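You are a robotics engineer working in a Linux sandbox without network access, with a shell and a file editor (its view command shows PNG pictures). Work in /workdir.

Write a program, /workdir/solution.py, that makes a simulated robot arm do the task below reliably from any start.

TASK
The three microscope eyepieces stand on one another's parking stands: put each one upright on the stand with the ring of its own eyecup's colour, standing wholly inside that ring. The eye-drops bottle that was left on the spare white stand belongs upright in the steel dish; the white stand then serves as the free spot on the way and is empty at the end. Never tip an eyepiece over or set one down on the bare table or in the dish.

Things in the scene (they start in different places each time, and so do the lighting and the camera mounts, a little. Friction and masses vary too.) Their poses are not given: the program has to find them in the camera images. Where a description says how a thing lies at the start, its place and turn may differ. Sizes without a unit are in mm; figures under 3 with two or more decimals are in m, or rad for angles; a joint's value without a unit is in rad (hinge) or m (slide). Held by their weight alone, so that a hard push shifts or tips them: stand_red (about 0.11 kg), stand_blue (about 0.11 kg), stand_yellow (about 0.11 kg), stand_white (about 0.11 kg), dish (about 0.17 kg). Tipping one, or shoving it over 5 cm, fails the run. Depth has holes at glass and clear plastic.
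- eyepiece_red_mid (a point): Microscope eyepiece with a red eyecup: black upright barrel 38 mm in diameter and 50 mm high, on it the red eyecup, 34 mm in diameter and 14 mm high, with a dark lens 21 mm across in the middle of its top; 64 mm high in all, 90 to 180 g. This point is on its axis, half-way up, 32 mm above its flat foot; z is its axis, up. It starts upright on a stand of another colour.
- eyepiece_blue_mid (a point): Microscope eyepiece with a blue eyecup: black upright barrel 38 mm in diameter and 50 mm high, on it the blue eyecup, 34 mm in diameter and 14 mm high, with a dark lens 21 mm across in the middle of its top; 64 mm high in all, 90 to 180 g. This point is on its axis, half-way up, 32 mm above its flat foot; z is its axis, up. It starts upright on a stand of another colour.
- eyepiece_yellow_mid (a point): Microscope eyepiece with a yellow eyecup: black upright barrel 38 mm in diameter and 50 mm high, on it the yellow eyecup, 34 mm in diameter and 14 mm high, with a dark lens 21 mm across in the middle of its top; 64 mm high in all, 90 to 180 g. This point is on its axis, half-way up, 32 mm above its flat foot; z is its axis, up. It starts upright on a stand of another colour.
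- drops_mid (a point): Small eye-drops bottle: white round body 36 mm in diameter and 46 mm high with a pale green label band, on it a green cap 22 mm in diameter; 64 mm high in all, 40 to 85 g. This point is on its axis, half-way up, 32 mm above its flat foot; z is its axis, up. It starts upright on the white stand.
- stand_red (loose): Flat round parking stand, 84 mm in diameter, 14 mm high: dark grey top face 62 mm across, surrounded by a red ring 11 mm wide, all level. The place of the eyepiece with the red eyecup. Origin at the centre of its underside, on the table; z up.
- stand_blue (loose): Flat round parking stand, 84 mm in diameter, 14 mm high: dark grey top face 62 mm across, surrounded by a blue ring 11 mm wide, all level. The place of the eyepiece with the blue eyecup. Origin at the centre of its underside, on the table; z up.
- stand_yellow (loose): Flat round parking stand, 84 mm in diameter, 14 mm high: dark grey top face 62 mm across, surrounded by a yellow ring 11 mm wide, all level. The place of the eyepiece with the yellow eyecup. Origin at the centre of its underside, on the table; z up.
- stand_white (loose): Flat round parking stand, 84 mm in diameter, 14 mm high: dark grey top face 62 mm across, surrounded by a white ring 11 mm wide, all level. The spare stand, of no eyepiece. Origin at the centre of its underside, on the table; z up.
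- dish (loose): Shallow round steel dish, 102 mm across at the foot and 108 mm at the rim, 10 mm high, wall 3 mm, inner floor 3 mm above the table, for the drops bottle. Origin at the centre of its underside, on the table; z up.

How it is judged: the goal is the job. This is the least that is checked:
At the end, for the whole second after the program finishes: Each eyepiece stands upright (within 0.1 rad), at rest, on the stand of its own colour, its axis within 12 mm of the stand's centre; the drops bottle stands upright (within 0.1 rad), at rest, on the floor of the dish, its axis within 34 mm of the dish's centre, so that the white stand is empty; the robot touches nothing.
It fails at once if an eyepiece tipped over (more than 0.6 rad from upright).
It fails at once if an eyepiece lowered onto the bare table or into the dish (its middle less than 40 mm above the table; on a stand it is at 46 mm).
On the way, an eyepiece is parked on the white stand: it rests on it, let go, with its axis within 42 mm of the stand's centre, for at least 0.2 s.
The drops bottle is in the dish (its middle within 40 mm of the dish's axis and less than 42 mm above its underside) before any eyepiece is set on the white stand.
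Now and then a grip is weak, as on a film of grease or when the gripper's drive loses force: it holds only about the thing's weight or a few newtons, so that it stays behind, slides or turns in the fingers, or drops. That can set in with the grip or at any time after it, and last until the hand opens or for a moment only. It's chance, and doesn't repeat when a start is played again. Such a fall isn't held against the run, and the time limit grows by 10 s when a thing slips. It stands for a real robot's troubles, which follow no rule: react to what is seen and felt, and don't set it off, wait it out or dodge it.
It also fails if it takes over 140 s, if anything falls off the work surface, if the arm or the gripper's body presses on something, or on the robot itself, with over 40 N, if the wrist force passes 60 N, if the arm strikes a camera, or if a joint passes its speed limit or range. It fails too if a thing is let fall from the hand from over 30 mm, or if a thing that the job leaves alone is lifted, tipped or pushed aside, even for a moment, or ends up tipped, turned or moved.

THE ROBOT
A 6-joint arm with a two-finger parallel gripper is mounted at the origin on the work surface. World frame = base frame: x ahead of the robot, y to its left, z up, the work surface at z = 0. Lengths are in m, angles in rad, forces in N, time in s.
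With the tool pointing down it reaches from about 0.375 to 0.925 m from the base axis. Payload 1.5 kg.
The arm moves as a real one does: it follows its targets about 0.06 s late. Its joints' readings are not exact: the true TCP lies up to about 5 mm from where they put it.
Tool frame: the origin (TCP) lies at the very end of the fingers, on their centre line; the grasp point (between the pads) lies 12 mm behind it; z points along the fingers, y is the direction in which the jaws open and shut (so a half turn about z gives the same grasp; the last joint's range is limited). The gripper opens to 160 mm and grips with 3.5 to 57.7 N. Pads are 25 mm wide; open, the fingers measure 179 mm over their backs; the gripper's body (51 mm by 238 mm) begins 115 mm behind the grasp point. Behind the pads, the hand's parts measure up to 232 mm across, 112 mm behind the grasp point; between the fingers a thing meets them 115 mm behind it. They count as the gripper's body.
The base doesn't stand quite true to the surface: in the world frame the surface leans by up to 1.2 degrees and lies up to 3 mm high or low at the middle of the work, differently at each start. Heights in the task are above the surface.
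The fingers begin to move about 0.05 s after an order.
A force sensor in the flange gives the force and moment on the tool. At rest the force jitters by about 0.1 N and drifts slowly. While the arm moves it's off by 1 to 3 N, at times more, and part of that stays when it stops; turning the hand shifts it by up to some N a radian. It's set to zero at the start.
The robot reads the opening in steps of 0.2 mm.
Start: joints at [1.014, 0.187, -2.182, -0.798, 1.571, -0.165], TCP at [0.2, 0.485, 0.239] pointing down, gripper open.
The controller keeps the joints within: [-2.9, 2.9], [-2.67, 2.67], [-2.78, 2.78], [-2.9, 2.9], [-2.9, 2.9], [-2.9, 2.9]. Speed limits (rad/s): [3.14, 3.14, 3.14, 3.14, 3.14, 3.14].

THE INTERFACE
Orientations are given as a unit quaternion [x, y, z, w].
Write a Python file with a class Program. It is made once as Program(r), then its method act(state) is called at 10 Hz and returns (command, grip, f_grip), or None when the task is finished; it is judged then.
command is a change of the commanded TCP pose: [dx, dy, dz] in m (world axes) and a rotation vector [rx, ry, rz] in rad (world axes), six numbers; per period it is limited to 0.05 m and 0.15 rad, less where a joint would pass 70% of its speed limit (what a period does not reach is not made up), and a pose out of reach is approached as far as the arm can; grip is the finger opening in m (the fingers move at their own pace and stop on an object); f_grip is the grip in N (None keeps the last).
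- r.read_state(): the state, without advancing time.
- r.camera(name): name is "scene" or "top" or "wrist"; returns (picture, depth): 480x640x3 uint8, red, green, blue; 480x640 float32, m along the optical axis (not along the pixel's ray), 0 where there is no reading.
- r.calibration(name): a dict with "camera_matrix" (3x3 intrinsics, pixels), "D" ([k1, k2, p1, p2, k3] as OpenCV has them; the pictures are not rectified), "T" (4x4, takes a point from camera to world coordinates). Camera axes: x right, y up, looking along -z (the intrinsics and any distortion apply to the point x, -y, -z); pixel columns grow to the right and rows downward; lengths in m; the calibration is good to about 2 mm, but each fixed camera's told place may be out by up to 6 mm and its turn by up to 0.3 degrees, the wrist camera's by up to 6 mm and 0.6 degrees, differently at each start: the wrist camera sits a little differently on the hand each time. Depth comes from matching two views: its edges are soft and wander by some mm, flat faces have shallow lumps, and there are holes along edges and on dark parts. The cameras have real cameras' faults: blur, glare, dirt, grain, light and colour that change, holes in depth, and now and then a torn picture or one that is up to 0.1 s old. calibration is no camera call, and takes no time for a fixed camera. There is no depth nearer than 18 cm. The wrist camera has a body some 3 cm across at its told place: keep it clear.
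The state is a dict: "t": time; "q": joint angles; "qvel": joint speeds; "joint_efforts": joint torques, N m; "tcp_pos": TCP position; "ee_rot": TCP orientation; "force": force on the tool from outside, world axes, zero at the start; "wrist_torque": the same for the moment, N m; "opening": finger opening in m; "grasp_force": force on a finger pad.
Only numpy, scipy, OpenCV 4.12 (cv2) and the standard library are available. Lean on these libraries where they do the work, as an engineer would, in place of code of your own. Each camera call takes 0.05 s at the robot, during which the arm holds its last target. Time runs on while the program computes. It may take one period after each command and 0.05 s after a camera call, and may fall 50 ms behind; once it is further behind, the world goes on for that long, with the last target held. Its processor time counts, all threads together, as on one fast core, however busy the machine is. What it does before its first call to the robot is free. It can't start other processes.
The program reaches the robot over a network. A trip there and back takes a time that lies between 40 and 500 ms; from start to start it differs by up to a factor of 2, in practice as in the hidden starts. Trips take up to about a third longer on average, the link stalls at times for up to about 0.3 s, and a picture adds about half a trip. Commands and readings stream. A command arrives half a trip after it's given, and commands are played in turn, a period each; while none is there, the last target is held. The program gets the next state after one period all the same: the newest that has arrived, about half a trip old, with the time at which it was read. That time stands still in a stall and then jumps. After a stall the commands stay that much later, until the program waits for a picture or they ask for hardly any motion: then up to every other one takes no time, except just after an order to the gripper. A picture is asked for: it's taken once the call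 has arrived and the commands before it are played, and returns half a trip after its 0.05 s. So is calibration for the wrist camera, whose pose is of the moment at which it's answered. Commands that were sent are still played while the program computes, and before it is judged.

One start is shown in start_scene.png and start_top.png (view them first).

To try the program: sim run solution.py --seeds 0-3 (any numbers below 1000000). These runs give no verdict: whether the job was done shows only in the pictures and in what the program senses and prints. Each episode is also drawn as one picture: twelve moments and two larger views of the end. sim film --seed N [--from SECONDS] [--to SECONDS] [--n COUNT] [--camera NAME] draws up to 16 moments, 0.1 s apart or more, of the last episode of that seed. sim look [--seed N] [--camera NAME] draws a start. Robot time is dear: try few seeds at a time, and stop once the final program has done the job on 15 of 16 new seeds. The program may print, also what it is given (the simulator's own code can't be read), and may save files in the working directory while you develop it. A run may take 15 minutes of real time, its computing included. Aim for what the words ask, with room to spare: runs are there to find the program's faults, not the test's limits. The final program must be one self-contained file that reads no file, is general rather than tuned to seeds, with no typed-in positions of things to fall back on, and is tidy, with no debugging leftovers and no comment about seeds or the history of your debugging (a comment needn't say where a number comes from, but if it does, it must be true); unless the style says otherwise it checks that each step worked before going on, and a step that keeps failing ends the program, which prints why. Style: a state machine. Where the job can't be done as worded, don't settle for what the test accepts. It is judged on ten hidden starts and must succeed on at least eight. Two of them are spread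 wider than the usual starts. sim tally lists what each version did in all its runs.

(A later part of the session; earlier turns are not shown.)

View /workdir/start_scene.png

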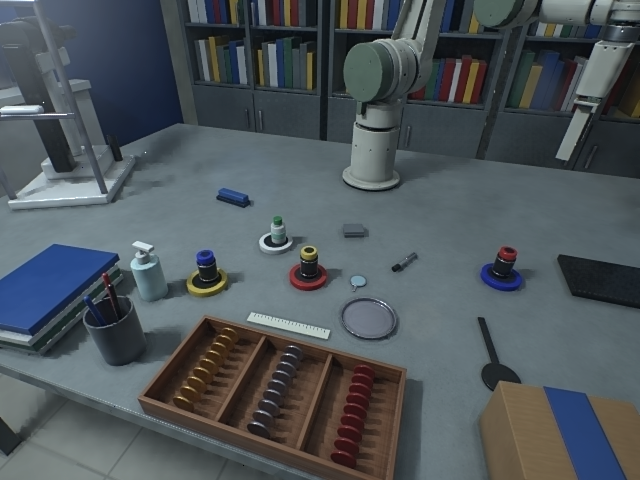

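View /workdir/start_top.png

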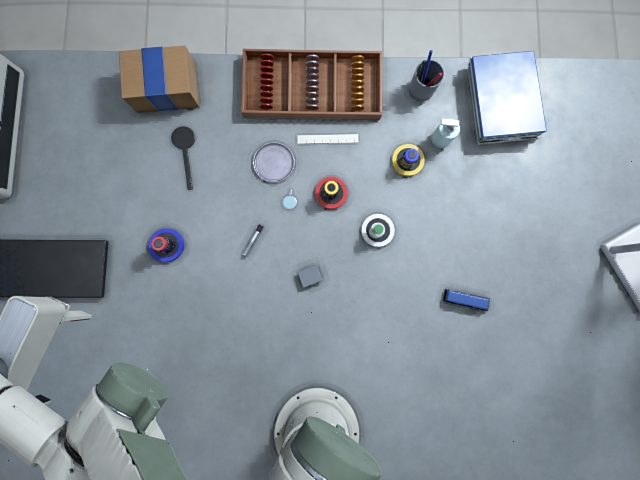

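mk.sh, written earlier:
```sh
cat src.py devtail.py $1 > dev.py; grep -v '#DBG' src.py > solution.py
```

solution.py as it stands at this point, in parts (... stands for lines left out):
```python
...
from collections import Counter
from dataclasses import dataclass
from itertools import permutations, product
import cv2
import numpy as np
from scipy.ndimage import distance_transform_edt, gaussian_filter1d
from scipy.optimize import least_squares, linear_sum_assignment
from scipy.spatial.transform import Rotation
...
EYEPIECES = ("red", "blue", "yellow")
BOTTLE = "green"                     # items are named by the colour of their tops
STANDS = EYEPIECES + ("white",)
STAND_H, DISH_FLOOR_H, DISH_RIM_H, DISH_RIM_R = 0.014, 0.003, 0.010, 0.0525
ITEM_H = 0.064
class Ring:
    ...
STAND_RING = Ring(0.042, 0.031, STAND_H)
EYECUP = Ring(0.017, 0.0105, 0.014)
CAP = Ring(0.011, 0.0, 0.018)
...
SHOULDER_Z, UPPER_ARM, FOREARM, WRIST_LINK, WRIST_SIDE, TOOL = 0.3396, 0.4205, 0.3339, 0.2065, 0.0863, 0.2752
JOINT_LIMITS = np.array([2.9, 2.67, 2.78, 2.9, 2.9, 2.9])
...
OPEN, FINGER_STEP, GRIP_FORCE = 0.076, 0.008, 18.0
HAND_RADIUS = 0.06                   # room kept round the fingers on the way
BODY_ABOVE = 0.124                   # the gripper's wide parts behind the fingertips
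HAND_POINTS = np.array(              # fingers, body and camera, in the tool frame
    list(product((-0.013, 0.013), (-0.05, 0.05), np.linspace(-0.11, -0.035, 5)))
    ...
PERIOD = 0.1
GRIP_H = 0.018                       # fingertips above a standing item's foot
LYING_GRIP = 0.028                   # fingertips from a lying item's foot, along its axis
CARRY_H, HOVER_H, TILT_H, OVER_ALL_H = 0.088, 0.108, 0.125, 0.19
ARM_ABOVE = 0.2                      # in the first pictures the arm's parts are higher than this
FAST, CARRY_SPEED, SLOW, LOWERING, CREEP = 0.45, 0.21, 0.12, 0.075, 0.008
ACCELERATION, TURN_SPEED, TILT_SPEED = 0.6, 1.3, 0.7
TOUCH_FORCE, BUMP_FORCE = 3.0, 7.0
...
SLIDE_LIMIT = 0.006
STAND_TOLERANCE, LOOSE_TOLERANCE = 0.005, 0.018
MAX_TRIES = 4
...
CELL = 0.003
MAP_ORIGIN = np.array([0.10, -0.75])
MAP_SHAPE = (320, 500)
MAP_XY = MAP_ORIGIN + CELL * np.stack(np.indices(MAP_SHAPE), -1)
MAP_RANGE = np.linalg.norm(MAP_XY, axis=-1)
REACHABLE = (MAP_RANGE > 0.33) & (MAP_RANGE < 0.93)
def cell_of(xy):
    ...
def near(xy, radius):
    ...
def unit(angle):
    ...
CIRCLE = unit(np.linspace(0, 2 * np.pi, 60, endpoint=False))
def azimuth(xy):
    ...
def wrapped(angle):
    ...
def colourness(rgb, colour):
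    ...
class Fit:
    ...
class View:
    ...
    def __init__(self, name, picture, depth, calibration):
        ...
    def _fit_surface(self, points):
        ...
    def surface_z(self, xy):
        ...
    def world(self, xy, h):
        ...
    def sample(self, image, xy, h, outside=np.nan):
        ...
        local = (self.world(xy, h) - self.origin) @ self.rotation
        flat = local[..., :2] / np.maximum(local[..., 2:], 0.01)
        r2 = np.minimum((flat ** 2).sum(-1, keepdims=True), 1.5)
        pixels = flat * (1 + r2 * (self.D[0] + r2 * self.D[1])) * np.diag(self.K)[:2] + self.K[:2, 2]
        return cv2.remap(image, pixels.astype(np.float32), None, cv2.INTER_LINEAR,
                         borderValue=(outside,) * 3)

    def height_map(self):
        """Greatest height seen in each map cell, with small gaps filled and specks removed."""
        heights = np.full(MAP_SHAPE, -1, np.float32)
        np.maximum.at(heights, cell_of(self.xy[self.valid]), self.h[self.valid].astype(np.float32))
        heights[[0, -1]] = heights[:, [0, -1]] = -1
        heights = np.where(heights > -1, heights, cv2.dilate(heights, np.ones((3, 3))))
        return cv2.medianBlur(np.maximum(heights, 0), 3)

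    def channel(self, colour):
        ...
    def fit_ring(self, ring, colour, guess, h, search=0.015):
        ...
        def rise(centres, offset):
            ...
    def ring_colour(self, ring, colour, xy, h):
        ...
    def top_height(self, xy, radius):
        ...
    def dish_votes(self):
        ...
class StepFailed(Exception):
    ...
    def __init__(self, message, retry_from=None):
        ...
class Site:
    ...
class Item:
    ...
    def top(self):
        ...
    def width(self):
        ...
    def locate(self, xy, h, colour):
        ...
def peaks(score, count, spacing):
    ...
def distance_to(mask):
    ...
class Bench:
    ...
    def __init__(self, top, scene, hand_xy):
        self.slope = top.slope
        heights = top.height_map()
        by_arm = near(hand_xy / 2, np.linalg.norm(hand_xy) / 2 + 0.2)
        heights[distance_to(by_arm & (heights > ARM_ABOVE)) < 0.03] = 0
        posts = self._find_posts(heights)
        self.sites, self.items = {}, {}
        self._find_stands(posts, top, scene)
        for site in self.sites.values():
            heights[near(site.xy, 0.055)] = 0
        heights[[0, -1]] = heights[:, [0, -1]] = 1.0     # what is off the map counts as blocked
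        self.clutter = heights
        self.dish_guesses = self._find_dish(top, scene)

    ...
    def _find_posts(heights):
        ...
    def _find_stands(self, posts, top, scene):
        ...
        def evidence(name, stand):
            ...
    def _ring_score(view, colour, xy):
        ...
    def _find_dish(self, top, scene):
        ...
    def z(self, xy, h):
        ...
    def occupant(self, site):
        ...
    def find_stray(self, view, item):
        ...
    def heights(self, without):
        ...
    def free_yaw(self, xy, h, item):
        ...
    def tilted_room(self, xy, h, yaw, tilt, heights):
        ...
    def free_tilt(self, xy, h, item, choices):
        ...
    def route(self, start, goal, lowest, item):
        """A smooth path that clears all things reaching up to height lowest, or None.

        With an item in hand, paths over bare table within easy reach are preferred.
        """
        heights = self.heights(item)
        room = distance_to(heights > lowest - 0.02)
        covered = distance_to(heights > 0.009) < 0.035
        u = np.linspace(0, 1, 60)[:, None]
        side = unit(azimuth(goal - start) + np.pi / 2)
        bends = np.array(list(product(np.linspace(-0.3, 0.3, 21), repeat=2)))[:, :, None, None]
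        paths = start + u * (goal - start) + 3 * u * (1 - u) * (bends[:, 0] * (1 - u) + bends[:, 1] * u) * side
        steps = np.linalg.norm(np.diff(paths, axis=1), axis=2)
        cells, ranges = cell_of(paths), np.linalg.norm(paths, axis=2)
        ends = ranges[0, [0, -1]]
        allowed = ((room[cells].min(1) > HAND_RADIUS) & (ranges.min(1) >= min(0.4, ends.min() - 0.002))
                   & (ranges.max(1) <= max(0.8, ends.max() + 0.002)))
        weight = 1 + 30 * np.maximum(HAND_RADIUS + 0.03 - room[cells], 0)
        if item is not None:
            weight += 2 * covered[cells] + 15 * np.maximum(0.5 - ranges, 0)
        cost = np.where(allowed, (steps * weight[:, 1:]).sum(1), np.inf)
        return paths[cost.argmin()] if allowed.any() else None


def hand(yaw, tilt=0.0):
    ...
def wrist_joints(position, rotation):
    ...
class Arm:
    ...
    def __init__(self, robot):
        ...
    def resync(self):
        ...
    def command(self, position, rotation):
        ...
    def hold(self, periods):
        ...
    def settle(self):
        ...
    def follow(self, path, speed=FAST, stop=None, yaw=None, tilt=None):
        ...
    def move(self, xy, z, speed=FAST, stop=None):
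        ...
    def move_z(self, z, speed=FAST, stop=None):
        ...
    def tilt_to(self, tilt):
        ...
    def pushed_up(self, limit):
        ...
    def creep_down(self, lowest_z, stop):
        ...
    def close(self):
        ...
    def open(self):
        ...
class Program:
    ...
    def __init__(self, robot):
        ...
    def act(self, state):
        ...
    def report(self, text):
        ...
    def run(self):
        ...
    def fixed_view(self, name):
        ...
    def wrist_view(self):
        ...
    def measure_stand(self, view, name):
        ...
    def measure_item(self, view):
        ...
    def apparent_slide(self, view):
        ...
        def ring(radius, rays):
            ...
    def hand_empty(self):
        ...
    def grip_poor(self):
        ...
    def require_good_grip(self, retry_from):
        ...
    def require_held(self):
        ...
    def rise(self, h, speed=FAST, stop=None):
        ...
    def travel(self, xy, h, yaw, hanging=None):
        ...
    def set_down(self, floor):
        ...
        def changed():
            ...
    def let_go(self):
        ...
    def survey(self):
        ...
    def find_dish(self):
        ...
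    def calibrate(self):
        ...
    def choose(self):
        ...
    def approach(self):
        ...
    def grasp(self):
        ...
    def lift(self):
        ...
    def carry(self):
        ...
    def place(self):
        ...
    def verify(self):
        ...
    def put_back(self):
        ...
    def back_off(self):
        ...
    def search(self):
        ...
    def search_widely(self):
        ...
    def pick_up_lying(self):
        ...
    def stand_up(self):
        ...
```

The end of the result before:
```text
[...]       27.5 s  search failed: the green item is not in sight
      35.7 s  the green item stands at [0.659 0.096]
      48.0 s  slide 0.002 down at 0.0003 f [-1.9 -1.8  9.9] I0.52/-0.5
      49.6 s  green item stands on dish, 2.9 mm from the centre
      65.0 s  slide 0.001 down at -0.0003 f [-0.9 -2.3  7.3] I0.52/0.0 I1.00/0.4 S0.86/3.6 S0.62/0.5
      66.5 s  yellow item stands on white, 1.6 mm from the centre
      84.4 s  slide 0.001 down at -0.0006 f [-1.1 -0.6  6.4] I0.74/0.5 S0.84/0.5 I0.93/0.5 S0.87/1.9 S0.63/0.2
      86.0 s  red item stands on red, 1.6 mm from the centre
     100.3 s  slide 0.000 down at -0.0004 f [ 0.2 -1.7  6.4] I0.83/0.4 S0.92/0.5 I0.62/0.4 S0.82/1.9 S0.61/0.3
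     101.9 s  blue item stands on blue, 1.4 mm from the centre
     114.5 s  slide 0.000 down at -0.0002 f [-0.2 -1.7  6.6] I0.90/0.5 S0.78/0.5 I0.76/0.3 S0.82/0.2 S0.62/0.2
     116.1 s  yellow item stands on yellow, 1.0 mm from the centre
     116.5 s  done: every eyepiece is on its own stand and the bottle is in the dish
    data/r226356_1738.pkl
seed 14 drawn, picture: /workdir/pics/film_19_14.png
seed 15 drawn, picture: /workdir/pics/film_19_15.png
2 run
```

```bash
cd /workdir; python3 - <<'E'
s=open('src.py').read()
def rep(a,b):
    global s
    assert s.count(a)==1,(s.count(a),a)
    s=s.replace(a,b)
rep('''        heights = top.height_map()
        by_arm = near(hand_xy / 2, np.linalg.norm(hand_xy) / 2 + 0.2)
        heights[distance_to(by_arm & (heights > ARM_ABOVE)) < 0.03] = 0
''','''        by_arm = np.linalg.norm(top.xy - hand_xy / 2, axis=-1) < np.linalg.norm(hand_xy) / 2 + 0.2
        arm = cv2.dilate((top.valid & by_arm & (top.h > ARM_ABOVE)).astype(np.uint8), np.ones((17, 17)))
        heights = top.height_map(top.valid & (arm == 0))
''')
rep("def height_map(self):","def height_map(self, pixels):")
rep('"""Greatest height seen in each map cell,','"""Greatest height of some pixels in each map cell,')
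rep("cell_of(self.xy[self.valid]), self.h[self.valid].astype","cell_of(self.xy[pixels]), self.h[pixels].astype")
rep("np.linspace(-0.3, 0.3, 21)","np.linspace(-0.48, 0.48, 33)")
rep("min(0.4, ends.min() - 0.002)","min(0.39, ends.min() - 0.004)")
rep('''            if self.arm.position[2] < self.bench.z(over, OVER_ALL_H) - 0.02 \\
                    or np.linalg.norm(over - self.arm.position[:2]) > 0.02:
''','''            if np.linalg.norm(np.r_[over, self.bench.z(over, OVER_ALL_H)] - self.arm.position) > 0.02:
''')
open('src.py','w').write(s)
E
cat > t6.py <<'E'
import pickle,glob,time
from src import *
rng=np.random.default_rng(0);bad=0;n=0;ims=[]
for f in sorted(glob.glob('data/r*')):
    shots,log=pickle.load(open(f,'rb'))
    V=[View(n,np.median([s[1] for s in shots[k:k+3]],0),shots[k][2],shots[k][3]) for n,k in(('top',0),('scene',3))]
    b=Bench(*V,np.array([.197,.48])); ims.append(cv2.applyColorMap(np.clip(b.heights(None)/.2*255,0,255).astype(np.uint8),cv2.COLORMAP_JET))
    t=time.time()
    for i in range(30):
        p,q=[rng.choice([.385,.4,rng.uniform(.385,.85)])*unit(rng.uniform(-1.1,1.1)) for _ in 'ab']
        if b.route(p,q,OVER_ALL_H,None) is None: print('none',p,q)
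    print((time.time()-t)/30,end=' ')
cv2.imwrite('a.png',np.vstack([np.hstack(ims[i:i+3]) for i in (0,3,6)]))
E
python3 t6.py; sh mk.sh; cat solution.py; python3 -m pyflakes solution.py; awk 'length>120' solution.py
```

View /workdir/a.png

```text
none [ 0.39358675 -0.71509231] [0.38548352 0.68566058]
0.01919426123301188 none [ 0.37964603 -0.06398355] [0.42349963 0.72607244]
0.01934510072072347 0.019666473070780437 0.018761857350667318 none [ 0.37677547 -0.7039128 ] [ 0.37585768 -0.08340268]
0.02058898607889811 0.019331812858581543 0.02133775552113851 0.020599222183227538 0.02073546250661214 none [ 0.34175192 -0.20785963] [ 0.44561719 -0.72023584]
0.022385819753011068 """Sort three microscope eyepieces onto the stands of their own colours.

The fixed cameras find the stands, the dish and the obstacles. The wrist camera
measures each thing just before it is gripped or set down, and again afterwards.

    survey > find_dish > calibrate > choose
    choose > approach > grasp > lift > carry > place > verify > choose

A poor grip leads back to approach, through put_back and back_off. A lost item
leads to search and, if it lies on its side, to pick_up_lying and stand_up.

Places are (x, y) on the work surface; heights named h are above that surface.
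"""
from collections import Counter
from dataclasses import dataclass
from itertools import permutations, product

import cv2
import numpy as np
from scipy.ndimage import distance_transform_edt, gaussian_filter1d
from scipy.optimize import least_squares, linear_sum_assignment
from scipy.spatial.transform import Rotation

cv2.setNumThreads(1)

# Things
EYEPIECES = ("red", "blue", "yellow")
BOTTLE = "green"                     # items are named by the colour of their tops
STANDS = EYEPIECES + ("white",)
STAND_H, DISH_FLOOR_H, DISH_RIM_H, DISH_RIM_R = 0.014, 0.003, 0.010, 0.0525
ITEM_H = 0.064


@dataclass(frozen=True)
class Ring:
    """A coloured upright cylinder, with a dark disc on its top unless inner is 0."""
    outer: float
    inner: float
    wall: float


STAND_RING = Ring(0.042, 0.031, STAND_H)
EYECUP = Ring(0.017, 0.0105, 0.014)
CAP = Ring(0.011, 0.0, 0.018)

# Arm: link lengths as fitted to its own readings of joints and TCP
SHOULDER_Z, UPPER_ARM, FOREARM, WRIST_LINK, WRIST_SIDE, TOOL = 0.3396, 0.4205, 0.3339, 0.2065, 0.0863, 0.2752
JOINT_LIMITS = np.array([2.9, 2.67, 2.78, 2.9, 2.9, 2.9])

# Hand
OPEN, FINGER_STEP, GRIP_FORCE = 0.076, 0.008, 18.0
HAND_RADIUS = 0.06                   # room kept round the fingers on the way
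BODY_ABOVE = 0.124                   # the gripper's wide parts behind the fingertips
HAND_POINTS = np.array(              # fingers, body and camera, in the tool frame
    list(product((-0.013, 0.013), (-0.05, 0.05), np.linspace(-0.11, -0.035, 5)))
    + list(product((-0.026, 0.026), np.linspace(-0.12, 0.12, 11), np.linspace(-0.21, -BODY_ABOVE, 4)))
    + list(product((0.085,), (-0.04, -0.01), (-0.215, -0.18))))

# Motion
PERIOD = 0.1
GRIP_H = 0.018                       # fingertips above a standing item's foot
LYING_GRIP = 0.028                   # fingertips from a lying item's foot, along its axis
CARRY_H, HOVER_H, TILT_H, OVER_ALL_H = 0.088, 0.108, 0.125, 0.19
ARM_ABOVE = 0.2                      # in the first pictures the arm's parts are higher than this
FAST, CARRY_SPEED, SLOW, LOWERING, CREEP = 0.45, 0.21, 0.12, 0.075, 0.008
ACCELERATION, TURN_SPEED, TILT_SPEED = 0.6, 1.3, 0.7
TOUCH_FORCE, BUMP_FORCE = 3.0, 7.0

# Checks
SLIDE_LIMIT = 0.006
STAND_TOLERANCE, LOOSE_TOLERANCE = 0.005, 0.018
MAX_TRIES = 4

# Map of the work surface
CELL = 0.003
MAP_ORIGIN = np.array([0.10, -0.75])
MAP_SHAPE = (320, 500)
MAP_XY = MAP_ORIGIN + CELL * np.stack(np.indices(MAP_SHAPE), -1)
MAP_RANGE = np.linalg.norm(MAP_XY, axis=-1)
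REACHABLE = (MAP_RANGE > 0.33) & (MAP_RANGE < 0.93)


def cell_of(xy):
    """Map indices of one place or of an array of places."""
    ij = np.rint((np.asarray(xy) - MAP_ORIGIN) / CELL).astype(int)
    return np.clip(ij[..., 0], 0, MAP_SHAPE[0] - 1), np.clip(ij[..., 1], 0, MAP_SHAPE[1] - 1)


def near(xy, radius):
    """Mask of the map cells within radius of a place."""
    return np.hypot(MAP_XY[..., 0] - xy[0], MAP_XY[..., 1] - xy[1]) < radius


def unit(angle):
    return np.stack([np.cos(angle), np.sin(angle)], -1)


CIRCLE = unit(np.linspace(0, 2 * np.pi, 60, endpoint=False))


def azimuth(xy):
    return np.arctan2(xy[1], xy[0])


def wrapped(angle):
    return (angle + np.pi) % (2 * np.pi) - np.pi


def colourness(rgb, colour):
    """How strongly white-balanced pixels show a colour, in units of the table's brightness."""
    r, g, b = rgb[..., 0], rgb[..., 1], rgb[..., 2]
    if colour == "red":
        return r - g - np.abs(g - b)
    if colour == "blue":
        return b - np.maximum(r, g)
    if colour == "yellow":
        return np.minimum(r, g) - b
    if colour == "green":
        return g - np.maximum(r, b)
    return np.minimum(np.minimum(r, g), b) / 2


@dataclass
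class Fit:
    xy: np.ndarray
    support: float                   # share of the outline that was found


class View:
    """A colour and depth picture, referred to the work surface that it shows."""

    _rays = {}

    def __init__(self, name, picture, depth, calibration):
        self.K, self.D = calibration["camera_matrix"], calibration["D"]
        self.rotation = calibration["T"][:3, :3] * [1, -1, -1]
        self.origin = calibration["T"][:3, 3]
        if name not in self._rays:
            pixels = np.stack(np.indices(depth.shape)[::-1], -1).astype(np.float32)
            flat = cv2.undistortPoints(pixels.reshape(-1, 1, 2), self.K, self.D)
            self._rays[name] = cv2.convertPointsToHomogeneous(flat).reshape(*depth.shape, 3)
        turn = self.rotation.T.astype(np.float32)
        points = (self._rays[name] * depth[..., None]) @ turn + self.origin.astype(np.float32)
        self.valid = depth > 0
        self._fit_surface(points[::6, ::6][self.valid[::6, ::6]])
        self.h = (points - [0, 0, self.slope[2]]) @ self.normal
        self.xy = points[..., :2] - self.h[..., None] * self.normal[:2]
        bare = (self.valid & (np.abs(self.h) < 0.004))[::4, ::4]
        grey = np.median(picture[::4, ::4][bare], axis=0)
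        self.rgb = (picture / np.maximum(grey, 1)).astype(np.float32)

    def _fit_surface(self, points):
        points = points[(np.abs(points[:, 2]) < 0.04) & (points[:, 0] > 0.1)].astype(float)
        design = np.c_[points[:, :2], np.ones(len(points))]
        self.slope = np.array([0, 0, np.median(points[:, 2])])
        for band in (0.02, 0.012, 0.008, 0.005, 0.004, 0.003, 0.003):
            keep = np.abs(design @ self.slope - points[:, 2]) < band
            self.slope = np.linalg.lstsq(design[keep], points[keep, 2], rcond=None)[0]
        normal = np.array([-self.slope[0], -self.slope[1], 1])
        self.normal = normal / np.linalg.norm(normal)

    def surface_z(self, xy):
        return xy @ self.slope[:2] + self.slope[2]

    def world(self, xy, h):
        foot = np.concatenate([xy, self.surface_z(xy)[..., None]], -1)
        return foot + np.asarray(h)[..., None] * self.normal

    def sample(self, image, xy, h, outside=np.nan):
        """Values of an image at the points h above a two-dimensional array of places."""
        local = (self.world(xy, h) - self.origin) @ self.rotation
        flat = local[..., :2] / np.maximum(local[..., 2:], 0.01)
        r2 = np.minimum((flat ** 2).sum(-1, keepdims=True), 1.5)
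        pixels = flat * (1 + r2 * (self.D[0] + r2 * self.D[1])) * np.diag(self.K)[:2] + self.K[:2, 2]
        return cv2.remap(image, pixels.astype(np.float32), None, cv2.INTER_LINEAR,
                         borderValue=(outside,) * 3)

    def height_map(self, pixels):
        """Greatest height of some pixels in each map cell, with small gaps filled and specks removed."""
        heights = np.full(MAP_SHAPE, -1, np.float32)
        np.maximum.at(heights, cell_of(self.xy[pixels]), self.h[pixels].astype(np.float32))
        heights[[0, -1]] = heights[:, [0, -1]] = -1
        heights = np.where(heights > -1, heights, cv2.dilate(heights, np.ones((3, 3))))
        return cv2.medianBlur(np.maximum(heights, 0), 3)

    def channel(self, colour):
        return cv2.GaussianBlur(np.maximum(colourness(self.rgb, colour), 0), (0, 0), 0.8)

    def fit_ring(self, ring, colour, guess, h, search=0.015):
        """Centre of a coloured ring whose top is at height h, from its colour edges."""
        channel = self.channel(colour)
        rays = CIRCLE
        # Where the wall faces the camera, the outline is the wall's lower edge.
        facing = rays @ (self.origin[:2] - guess) > ring.outer
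        edges = [(rays, np.full(60, ring.outer), h - ring.wall * facing, np.full(60, -1.0))]
        if ring.inner:
            edges.append((rays, np.full(60, ring.inner), np.full(60, h), np.ones(60)))
        rays, radius, height, sign = (np.concatenate(part) for part in zip(*edges))

        def rise(centres, offset):
            at = centres + rays[:, None] * (radius[:, None, None] + offset[..., None])
            step = 0.0015 * rays[:, None]
            change = (self.sample(channel, at + step, height[:, None])
                      - self.sample(channel, at - step, height[:, None]))
            return np.nan_to_num(change * sign[:, None])

        span = np.arange(-search, search + 1e-6, 0.0015)
        centres = guess + np.array(list(product(span, span)))
        votes = np.sqrt(np.maximum(rise(centres, np.zeros(1)), 0)).sum(0)
        centre = centres[votes.argmax()]

        offsets = np.linspace(-0.004, 0.004, 33)
        profile = gaussian_filter1d(rise(centre, offsets), 2, axis=1)
        strength, found = profile.max(1), offsets[profile.argmax(1)]
        good = (strength > max(0.04, 0.25 * np.percentile(strength, 85))) & (np.abs(found) < 0.0039)
        if good.sum() < 10:
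            return Fit(centre, 0.0)
        # The third unknown is how far blur has spread the colour over both edges.
        design, found = np.c_[rays, -sign][good], found[good]
        result = least_squares(lambda p: np.r_[design @ p - found, 2 * p[2]], np.zeros(3),
                               loss="cauchy", f_scale=0.0006, x_scale=0.001)
        inliers = np.abs(design @ result.x - found) < 0.0012
        return Fit(centre + result.x[:2], inliers.sum() / len(rays))

    def ring_colour(self, ring, colour, xy, h):
        """Mean strength of a colour round the top of a ring."""
        places = xy + (ring.outer + ring.inner) / 2 * CIRCLE
        rgb = self.sample(self.rgb, places[None], h, outside=0.0)[0]
        return np.maximum(colourness(rgb, colour), 0).mean()

    def top_height(self, xy, radius):
        """Height of the highest flat part near a place; None where the depth has a hole."""
        inside = self.valid & (np.abs(self.xy - xy) < radius).all(-1) & (self.h < 0.1)
        return np.percentile(self.h[inside], 70) if inside.sum() > 20 else None

    def dish_votes(self):
        """For each map cell, how well edges in the picture follow a dish's rim round it."""
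        grey = cv2.GaussianBlur(self.rgb.mean(2), (0, 0), 0.7)
        flat = self.sample(grey, MAP_XY, DISH_RIM_H - 0.002)
        gradient = np.nan_to_num(cv2.Sobel(flat, -1, 0, 1) + 1j * cv2.Sobel(flat, -1, 1, 0))
        direction = gradient ** 2 / (np.abs(gradient) ** 2 + 0.3 ** 2)
        di, dj = CELL * (np.indices((43, 43)) - 21)
        band = np.exp(-0.5 * ((np.hypot(di, dj) - DISH_RIM_R) / 0.003) ** 2)
        kernel = band / band.sum() * np.exp(2j * np.arctan2(dj, di))
        return sum(cv2.filter2D(np.float32(part(direction)), -1, np.float32(part(kernel)))
                   for part in (np.real, np.imag))


class StepFailed(Exception):
    """A step did not do what it should; the message says why."""

    def __init__(self, message, retry_from=None):
        super().__init__(message)
        self.retry_from = retry_from


@dataclass
class Site:
    """A stand or the dish."""
    xy: np.ndarray
    floor: float


@dataclass
class Item:
    """An eyepiece or the bottle, as last seen."""
    name: str
    xy: np.ndarray
    floor: float                     # height of what it rests on
    site: str
    heading: float = 0.0             # from foot to top, if it lies on its side

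    @property
    def top(self):
        return CAP if self.name == BOTTLE else EYECUP

    @property
    def width(self):
        return 0.036 if self.name == BOTTLE else 0.038

    def locate(self, xy, h, colour):
        """Take the pose from the places, heights and colours of its pixels. True if it stands."""
        top = np.percentile(h, 95)
        if top > ITEM_H - 0.005:
            self.xy, self.floor = np.median(xy[h > top - 0.008], axis=0), max(top - ITEM_H, 0)
            return True
        self.floor = max(top - self.width, 0)
        upper = h > top - 0.013
        middle = xy[upper].mean(0)
        axis = np.linalg.eigh(np.cov(xy[upper].T))[1][:, 1]
        along = (xy[upper] - middle) @ axis
        top_end = xy[colour > 0.7 * np.percentile(colour, 98)].mean(0)
        self.xy = middle + axis * np.percentile(along, [1, 99]).mean()
        self.heading = azimuth(axis * np.sign((top_end - self.xy) @ axis))
        return False


def peaks(score, count, spacing):
    """The places of the highest values of a map, at least spacing apart."""
    score, places = score.copy(), []
    while len(places) < count and score.max() > 0:
        places.append(MAP_XY[np.unravel_index(score.argmax(), MAP_SHAPE)])
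        score[near(places[-1], spacing)] = 0
    return places


def distance_to(mask):
    return distance_transform_edt(~mask) * CELL if mask.any() else np.ones(MAP_SHAPE)


class Bench:
    """What is known about the work surface and the things on it."""

    def __init__(self, top, scene, hand_xy):
        self.slope = top.slope
        by_arm = np.linalg.norm(top.xy - hand_xy / 2, axis=-1) < np.linalg.norm(hand_xy) / 2 + 0.2
        arm = cv2.dilate((top.valid & by_arm & (top.h > ARM_ABOVE)).astype(np.uint8), np.ones((17, 17)))
        heights = top.height_map(top.valid & (arm == 0))
        posts = self._find_posts(heights)
        self.sites, self.items = {}, {}
        self._find_stands(posts, top, scene)
        for site in self.sites.values():
            heights[near(site.xy, 0.055)] = 0
        heights[[0, -1]] = heights[:, [0, -1]] = 1.0     # what is off the map counts as blocked
        self.clutter = heights
        self.dish_guesses = self._find_dish(top, scene)

    @staticmethod
    def _find_posts(heights):
        """Places where something slim and as high as an item on a stand is standing."""
        di, dj = CELL * (np.indices((41, 41)) - 20)
        radius = np.hypot(di, dj)
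        core, around = radius < 0.015, (radius > 0.045) & (radius < 0.06)
        kernel = core / core.sum() - 2 * around / around.sum()
        score = cv2.filter2D(np.minimum(heights, 0.08), -1, kernel.astype(np.float32)) - 0.02
        score[~REACHABLE | (distance_to(heights > 0.1) < 0.04)] = 0
        return peaks(score, 7, 0.07)

    def _find_stands(self, posts, top, scene):
        if len(posts) < len(STANDS):
            raise StepFailed(f"only {len(posts)} standing items seen")
        fits = [[top.fit_ring(STAND_RING, colour, xy, STAND_H) for xy in posts] for colour in STANDS]
< truncated lines 347-675 >
...m has slid down, from where its top appears in the picture."""
        item, arm = self.item, self.arm
        channel = view.channel(item.name)
        slides = np.arange(-0.008, 0.05, 0.001)
        tops = arm.state["tcp_pos"] + arm.rotation.apply(self.foot + np.outer(slides - ITEM_H, [0, 0, 1]))
        h = (tops[:, 2] - view.surface_z(tops[:, :2]))[:, None]
        centres = (tops[:, :2] - h * view.normal[:2])[:, None]

        def ring(radius, rays):
            return view.sample(channel, centres + radius * rays, h, outside=0.0).mean(1)

        far = CIRCLE[CIRCLE @ (view.origin[:2] - arm.position[:2]) < 0]
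        score = ring(item.top.outer - 0.0015, far) - ring(item.top.outer + 0.0015, far)
        if item.top.inner:
            score += ring(item.top.inner + 0.0015, CIRCLE) - ring(item.top.inner - 0.0015, CIRCLE)
        return slides[score.argmax()]

    def hand_empty(self):
        return self.arm.state["opening"] < 0.015

    def grip_poor(self):
        state = self.arm.state
        return abs(state["opening"] - self.item.width) > 0.003 or state["grasp_force"] < 0.7 * GRIP_FORCE

    def require_good_grip(self, retry_from):
        state = self.arm.state
        if self.grip_poor() or self.slide > SLIDE_LIMIT:
            raise StepFailed(f"poor grip on the {self.item.name} item (opening {state['opening'] * 1000:.0f} mm, "
                             f"force {state['grasp_force']:.0f} N, slid {self.slide * 1000:.0f} mm)", retry_from)

    def require_held(self):
        if self.hand_empty():
            self.item.xy = np.array(self.arm.state["tcp_pos"][:2])
            raise StepFailed(f"the {self.item.name} item slipped out of the hand", self.search)

    # Moving

    def rise(self, h, speed=FAST, stop=None):
        z = self.bench.z(self.arm.position[:2], h)
        if self.arm.position[2] < z - 0.008:
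            yield from self.arm.move_z(z, speed, stop)

    def travel(self, xy, h, yaw, hanging=None):
        """Go to height h over a place, round or else over whatever is in the way.

        hanging is how far a carried item reaches below the fingertips; its loss stops the arm.
        """
        arm, bench = self.arm, self.bench
        load, speed, stop = (None, FAST, None) if hanging is None else (self.item, CARRY_SPEED, self.hand_empty)
        hanging = hanging or 0.0
        if arm.tilt:
            yield from self.rise(TILT_H, SLOW)
            yield from arm.tilt_to(0.0)
        for level in (h, OVER_ALL_H + hanging):
            path = bench.route(arm.position[:2], xy, level - hanging, load)
            if path is not None:
                break
        else:
            raise StepFailed("no free way")
        yield from self.rise(level, speed, stop)
        z = bench.z(path, level)
        z += (arm.position[2] - z[0]) * np.linspace(1, 0, len(z))
        arrived = yield from arm.follow(np.c_[path, z], speed, stop, yaw)
        if arrived and level != h:
            arrived = yield from arm.move_z(bench.z(xy, h), speed, stop)
        if arrived:
            yield from arm.settle()
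            arm.resync()

    def set_down(self, floor):
        """Lower the item until it stands on what is under it."""
        arm = self.arm
        contact_z = self.bench.z(arm.position[:2], floor) - arm.rotation.apply(self.foot)[2]
        opening, poor = arm.state["opening"], self.grip_poor()
        by_its_top = opening < self.item.width - 0.002
        above_z = contact_z + 1.2 * (ITEM_H - GRIP_H if by_its_top else max(self.slide, 0)) + 0.004
        bumped = arm.pushed_up(BUMP_FORCE)

        def changed():
            return bumped() or self.grip_poor() != poor or abs(arm.state["opening"] - opening) > 0.002

        if arm.position[2] > above_z:
            yield from arm.move_z(above_z, LOWERING, changed)
            yield from arm.settle()
        touched = arm.pushed_up(TOUCH_FORCE)
        yield from arm.creep_down(contact_z - 0.0015, lambda: bumped() or touched() or self.hand_empty())
        self.require_held()

    def let_go(self):
        yield from self.arm.open()
        yield from self.rise(HOVER_H)

    # States: getting ready

    def survey(self):
        yield from self.arm.hold(1)
        self.bench = Bench(self.fixed_view("top"), self.fixed_view("scene"), self.home)
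        self.report(", ".join(f"{item.name} item on {item.site}" for item in self.bench.items.values()))
        return self.find_dish

    def find_dish(self):
        bench = self.bench
        if not bench.dish_guesses:
            raise StepFailed("nothing looks like the dish", self.survey)
        xy = bench.dish_guesses[0]
        yield from self.travel(xy, OVER_ALL_H, azimuth(xy))
        view = self.wrist_view()
        votes = view.dish_votes() * near(xy, 0.03)
        xy = MAP_XY[np.unravel_index(votes.argmax(), MAP_SHAPE)]
        floor = view.h[view.valid & (np.linalg.norm(view.xy - xy, axis=-1) < DISH_RIM_R) & (view.h < 0.1)]
        floor = np.median(floor) if floor.size else DISH_FLOOR_H
        if votes.max() < 0.33 or abs(floor - DISH_FLOOR_H) > 0.003:
            bench.dish_guesses = bench.dish_guesses[1:] + bench.dish_guesses[:1]
            raise StepFailed(f"no dish here (rim {votes.max():.0%}, floor at {floor * 1000:.0f} mm)")
        bench.sites["dish"] = Site(xy, DISH_FLOOR_H)
        return self.calibrate

    def calibrate(self):
        """Find the wrist camera's offset: it makes the white stand seem to move as the hand turns."""
        arm, bench = self.arm, self.bench
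        over = bench.sites["white"].xy
        yaw = bench.free_yaw(over, STAND_H + GRIP_H, bench.items[BOTTLE])
        side = 1 if yaw < azimuth(over) else -1
        seen, axes = [], []
        for turn in (side * np.pi / 2, 0):
            yield from self.travel(over, HOVER_H, yaw + turn)
            seen.append(np.median([self.measure_stand(self.wrist_view(), "white").xy for _ in range(3)], axis=0))
            axes.append(arm.rotation.as_matrix()[:2, :2])
        shift = self.camera_shift[:2] + np.linalg.solve(axes[0] - axes[1], seen[1] - seen[0])
        if np.linalg.norm(shift) > 0.016:
            raise StepFailed(f"implausible camera offset of {np.linalg.norm(shift) * 1000:.0f} mm")
        self.camera_shift[:2] = shift
        self.report(f"wrist camera offset {np.round(shift * 1000, 1)} mm")
        return self.choose

    # States: moving one item

    def choose(self):
        """Pick the next move from where everything stands now."""
        bench = self.bench
        yield from self.arm.hold(1)
        astray = [bench.items[name] for name in EYEPIECES if bench.items[name].site != name]
        astray.sort(key=lambda item: np.linalg.norm(item.xy - self.arm.position[:2]))
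        ready = [item for item in astray if bench.occupant(item.name) is None]
        if bench.items[BOTTLE].site != "dish":
            self.item, self.target = bench.items[BOTTLE], "dish"
        elif ready:
            self.item, self.target = ready[0], ready[0].name
        elif astray:
            self.item, self.target = astray[0], "white"
        else:
            self.report("done: every eyepiece is on its own stand and the bottle is in the dish")
            return None
        return self.approach

    def approach(self):
        item = self.item
        yield from self.travel(item.xy, HOVER_H, self.bench.free_yaw(item.xy, item.floor + GRIP_H, item))
        view = self.wrist_view()
        self.measure_item(view)
        if item.site in STANDS:
            self.measure_stand(view, item.site)
        return self.grasp

    def grasp(self):
        arm, item, bench = self.arm, self.item, self.bench
        axis = item.xy - bench.slope[:2] * (item.floor + ITEM_H / 2)
        yield from arm.move(axis, arm.position[2], SLOW)
        if not (yield from arm.move_z(bench.z(axis, item.floor + GRIP_H), SLOW, arm.pushed_up(BUMP_FORCE))):
            raise StepFailed("the fingers met something on the way down", self.back_off)
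        yield from arm.settle()
        self.foot = arm.rotation.inv().apply(np.r_[axis, bench.z(axis, item.floor)] - arm.state["tcp_pos"])
        self.foot[1] = self.slide = 0.0      # the jaws centre the item
        yield from arm.close()
        self.require_good_grip(self.back_off)
        self.slide_zero = np.clip(self.apparent_slide(self.wrist_view()), -0.008, 0.008)
        return self.lift

    def lift(self):
        arm = self.arm
        yield from arm.move_z(self.bench.z(self.item.xy, max(CARRY_H, self.item.floor + 0.07)), SLOW, self.grip_poor)
        yield from arm.settle()
        if self.hand_empty():
            raise StepFailed(f"the {self.item.name} item stayed behind", self.back_off)
        self.slide = self.apparent_slide(self.wrist_view()) - self.slide_zero
        self.require_good_grip(self.put_back)
        return self.carry

    def carry(self):
        site = self.bench.sites[self.target]
        self.item.site = None
        yaw = self.bench.free_yaw(site.xy, site.floor + GRIP_H, self.item)
        yield from self.travel(site.xy, CARRY_H, yaw, hanging=GRIP_H)
        self.require_held()
        return self.place

    def place(self):
        arm, item, bench = self.arm, self.item, self.bench
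        site = bench.sites[self.target]
        yield from arm.hold(1)
        self.require_held()
        view = self.wrist_view()
        if self.target in STANDS:
            try:
                self.measure_stand(view, self.target)
            except StepFailed as failure:
                self.report(f"{failure}: going by where it was measured before")
        self.slide = self.apparent_slide(view) - self.slide_zero
        over = site.xy - bench.slope[:2] * site.floor - arm.rotation.apply(self.foot)[:2]
        yield from arm.move(over, arm.position[2], SLOW)
        yield from self.set_down(site.floor)
        item.xy, item.floor = site.xy, site.floor
        yield from self.let_go()
        return self.verify

    def verify(self):
        item, site = self.item, self.bench.sites[self.target]
        yield from self.arm.settle()
        view = self.wrist_view()
        self.measure_item(view)
        if self.target in STANDS:
            self.measure_stand(view, self.target)
        off = np.linalg.norm(item.xy - site.xy)
        item.site = self.target
        self.report(f"{item.name} item stands on {self.target}, {off * 1000:.1f} mm from the centre")
        if off > (STAND_TOLERANCE if self.target in EYEPIECES else LOOSE_TOLERANCE):
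            raise StepFailed("too far off centre", self.approach)
        return self.choose

    # States: recovering

    def put_back(self):
        yield from self.set_down(self.item.floor)
        return self.back_off

    def back_off(self):
        yield from self.let_go()
        return self.approach

    def search(self):
        """Look for an item that is not where it should be, and see how it has come to rest."""
        item = self.item
        item.site = None
        yield from self.arm.open()
        for _ in range(10):
            before, distance = item.xy, np.linalg.norm(item.xy)
            over = item.xy * np.clip(distance - 0.06, 0.4, 0.85) / distance    # clear of the fingers in the picture
            if np.linalg.norm(np.r_[over, self.bench.z(over, OVER_ALL_H)] - self.arm.position) > 0.02:
                yield from self.travel(over, OVER_ALL_H, azimuth(over))
            else:
                yield from self.arm.hold(2)
            stray = self.bench.find_stray(self.wrist_view(), item)
            if stray is None:
                raise StepFailed(f"the {item.name} item is not in sight", self.search_widely)
            standing = item.locate(*stray)
            if np.linalg.norm(item.xy - before) < 0.002:
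                self.report(f"the {item.name} item {'stands' if standing else 'lies'} at {item.xy.round(3)}")
                return self.approach if standing else self.pick_up_lying
        raise StepFailed(f"the {item.name} item is still rolling")

    def search_widely(self):
        """Take the arm out of the top camera's way and look over the whole surface."""
        yield from self.travel(self.home, OVER_ALL_H, azimuth(self.home))
        stray = self.bench.find_stray(self.fixed_view("top"), self.item)
        if stray is None:
            raise StepFailed(f"the {self.item.name} item is nowhere to be seen")
        self.item.locate(*stray)
        return self.search

    def pick_up_lying(self):
        """Grip a lying item aslant from its top end, so that a quarter turn of the hand rights it."""
        arm, item, bench = self.arm, self.item, self.bench
        foot = item.xy - ITEM_H / 2 * unit(item.heading)
        xy = foot + LYING_GRIP * unit(item.heading)
        axis_h = item.floor + item.width / 2
        choices = [(azimuth(xy) + wrapped(item.heading + turn - azimuth(xy)), sign * slant)
                   for slant in np.radians([40, 48, 32, 24]) for turn, sign in ((np.pi, 1), (0, -1))]
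        choice = bench.free_tilt(xy, axis_h, item, choices)
        if choice is None:
            raise StepFailed(f"the hand can't get at the lying {item.name} item", self.search)
        yaw, tilt = choice
        yield from self.travel(xy, TILT_H, yaw)
        yield from arm.tilt_to(tilt)
        yield from arm.move(xy, bench.z(xy, axis_h + 0.01), SLOW, arm.pushed_up(BUMP_FORCE))
        yield from arm.settle()
        touched = arm.pushed_up(TOUCH_FORCE)
        yield from arm.creep_down(bench.z(xy, axis_h - 0.005), touched)
        if touched():
            yield from arm.move_z(arm.state["tcp_pos"][2] + 0.002)
        self.foot = arm.rotation.inv().apply(np.r_[foot, bench.z(foot, axis_h)] - arm.position)
        self.upright_tilt, self.slide = tilt - np.sign(tilt) * np.pi / 2, 0.0
        yield from arm.close()
        self.require_good_grip(self.search)
        return self.stand_up

    def stand_up(self):
        """Take an item that was gripped lying to its site, turn it upright there and set it down."""
        arm, item, bench = self.arm, self.item, self.bench
        site = bench.sites[self.target]
        choices = [(azimuth(site.xy) + turn, self.upright_tilt)
                   for turn in sorted(np.radians(np.arange(-150, 151, 15)), key=abs)]
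        choice = bench.free_tilt(site.xy, site.floor + LYING_GRIP, item, choices)
        if choice is None:
            raise StepFailed(f"no room to stand the {item.name} item up on {self.target}")
        over = site.xy - hand(*choice).apply(self.foot)[:2]
        yield from self.travel(over, TILT_H, choice[0], hanging=0.04)
        self.require_held()
        yield from arm.tilt_to(self.upright_tilt)
        self.slide = 0.005                   # this grip is known less well: start to creep sooner
        yield from self.set_down(site.floor)
        item.xy, item.floor = site.xy, site.floor
        yield from arm.open()
        yield from self.travel(site.xy, HOVER_H, arm.yaw)
        return self.verify
```

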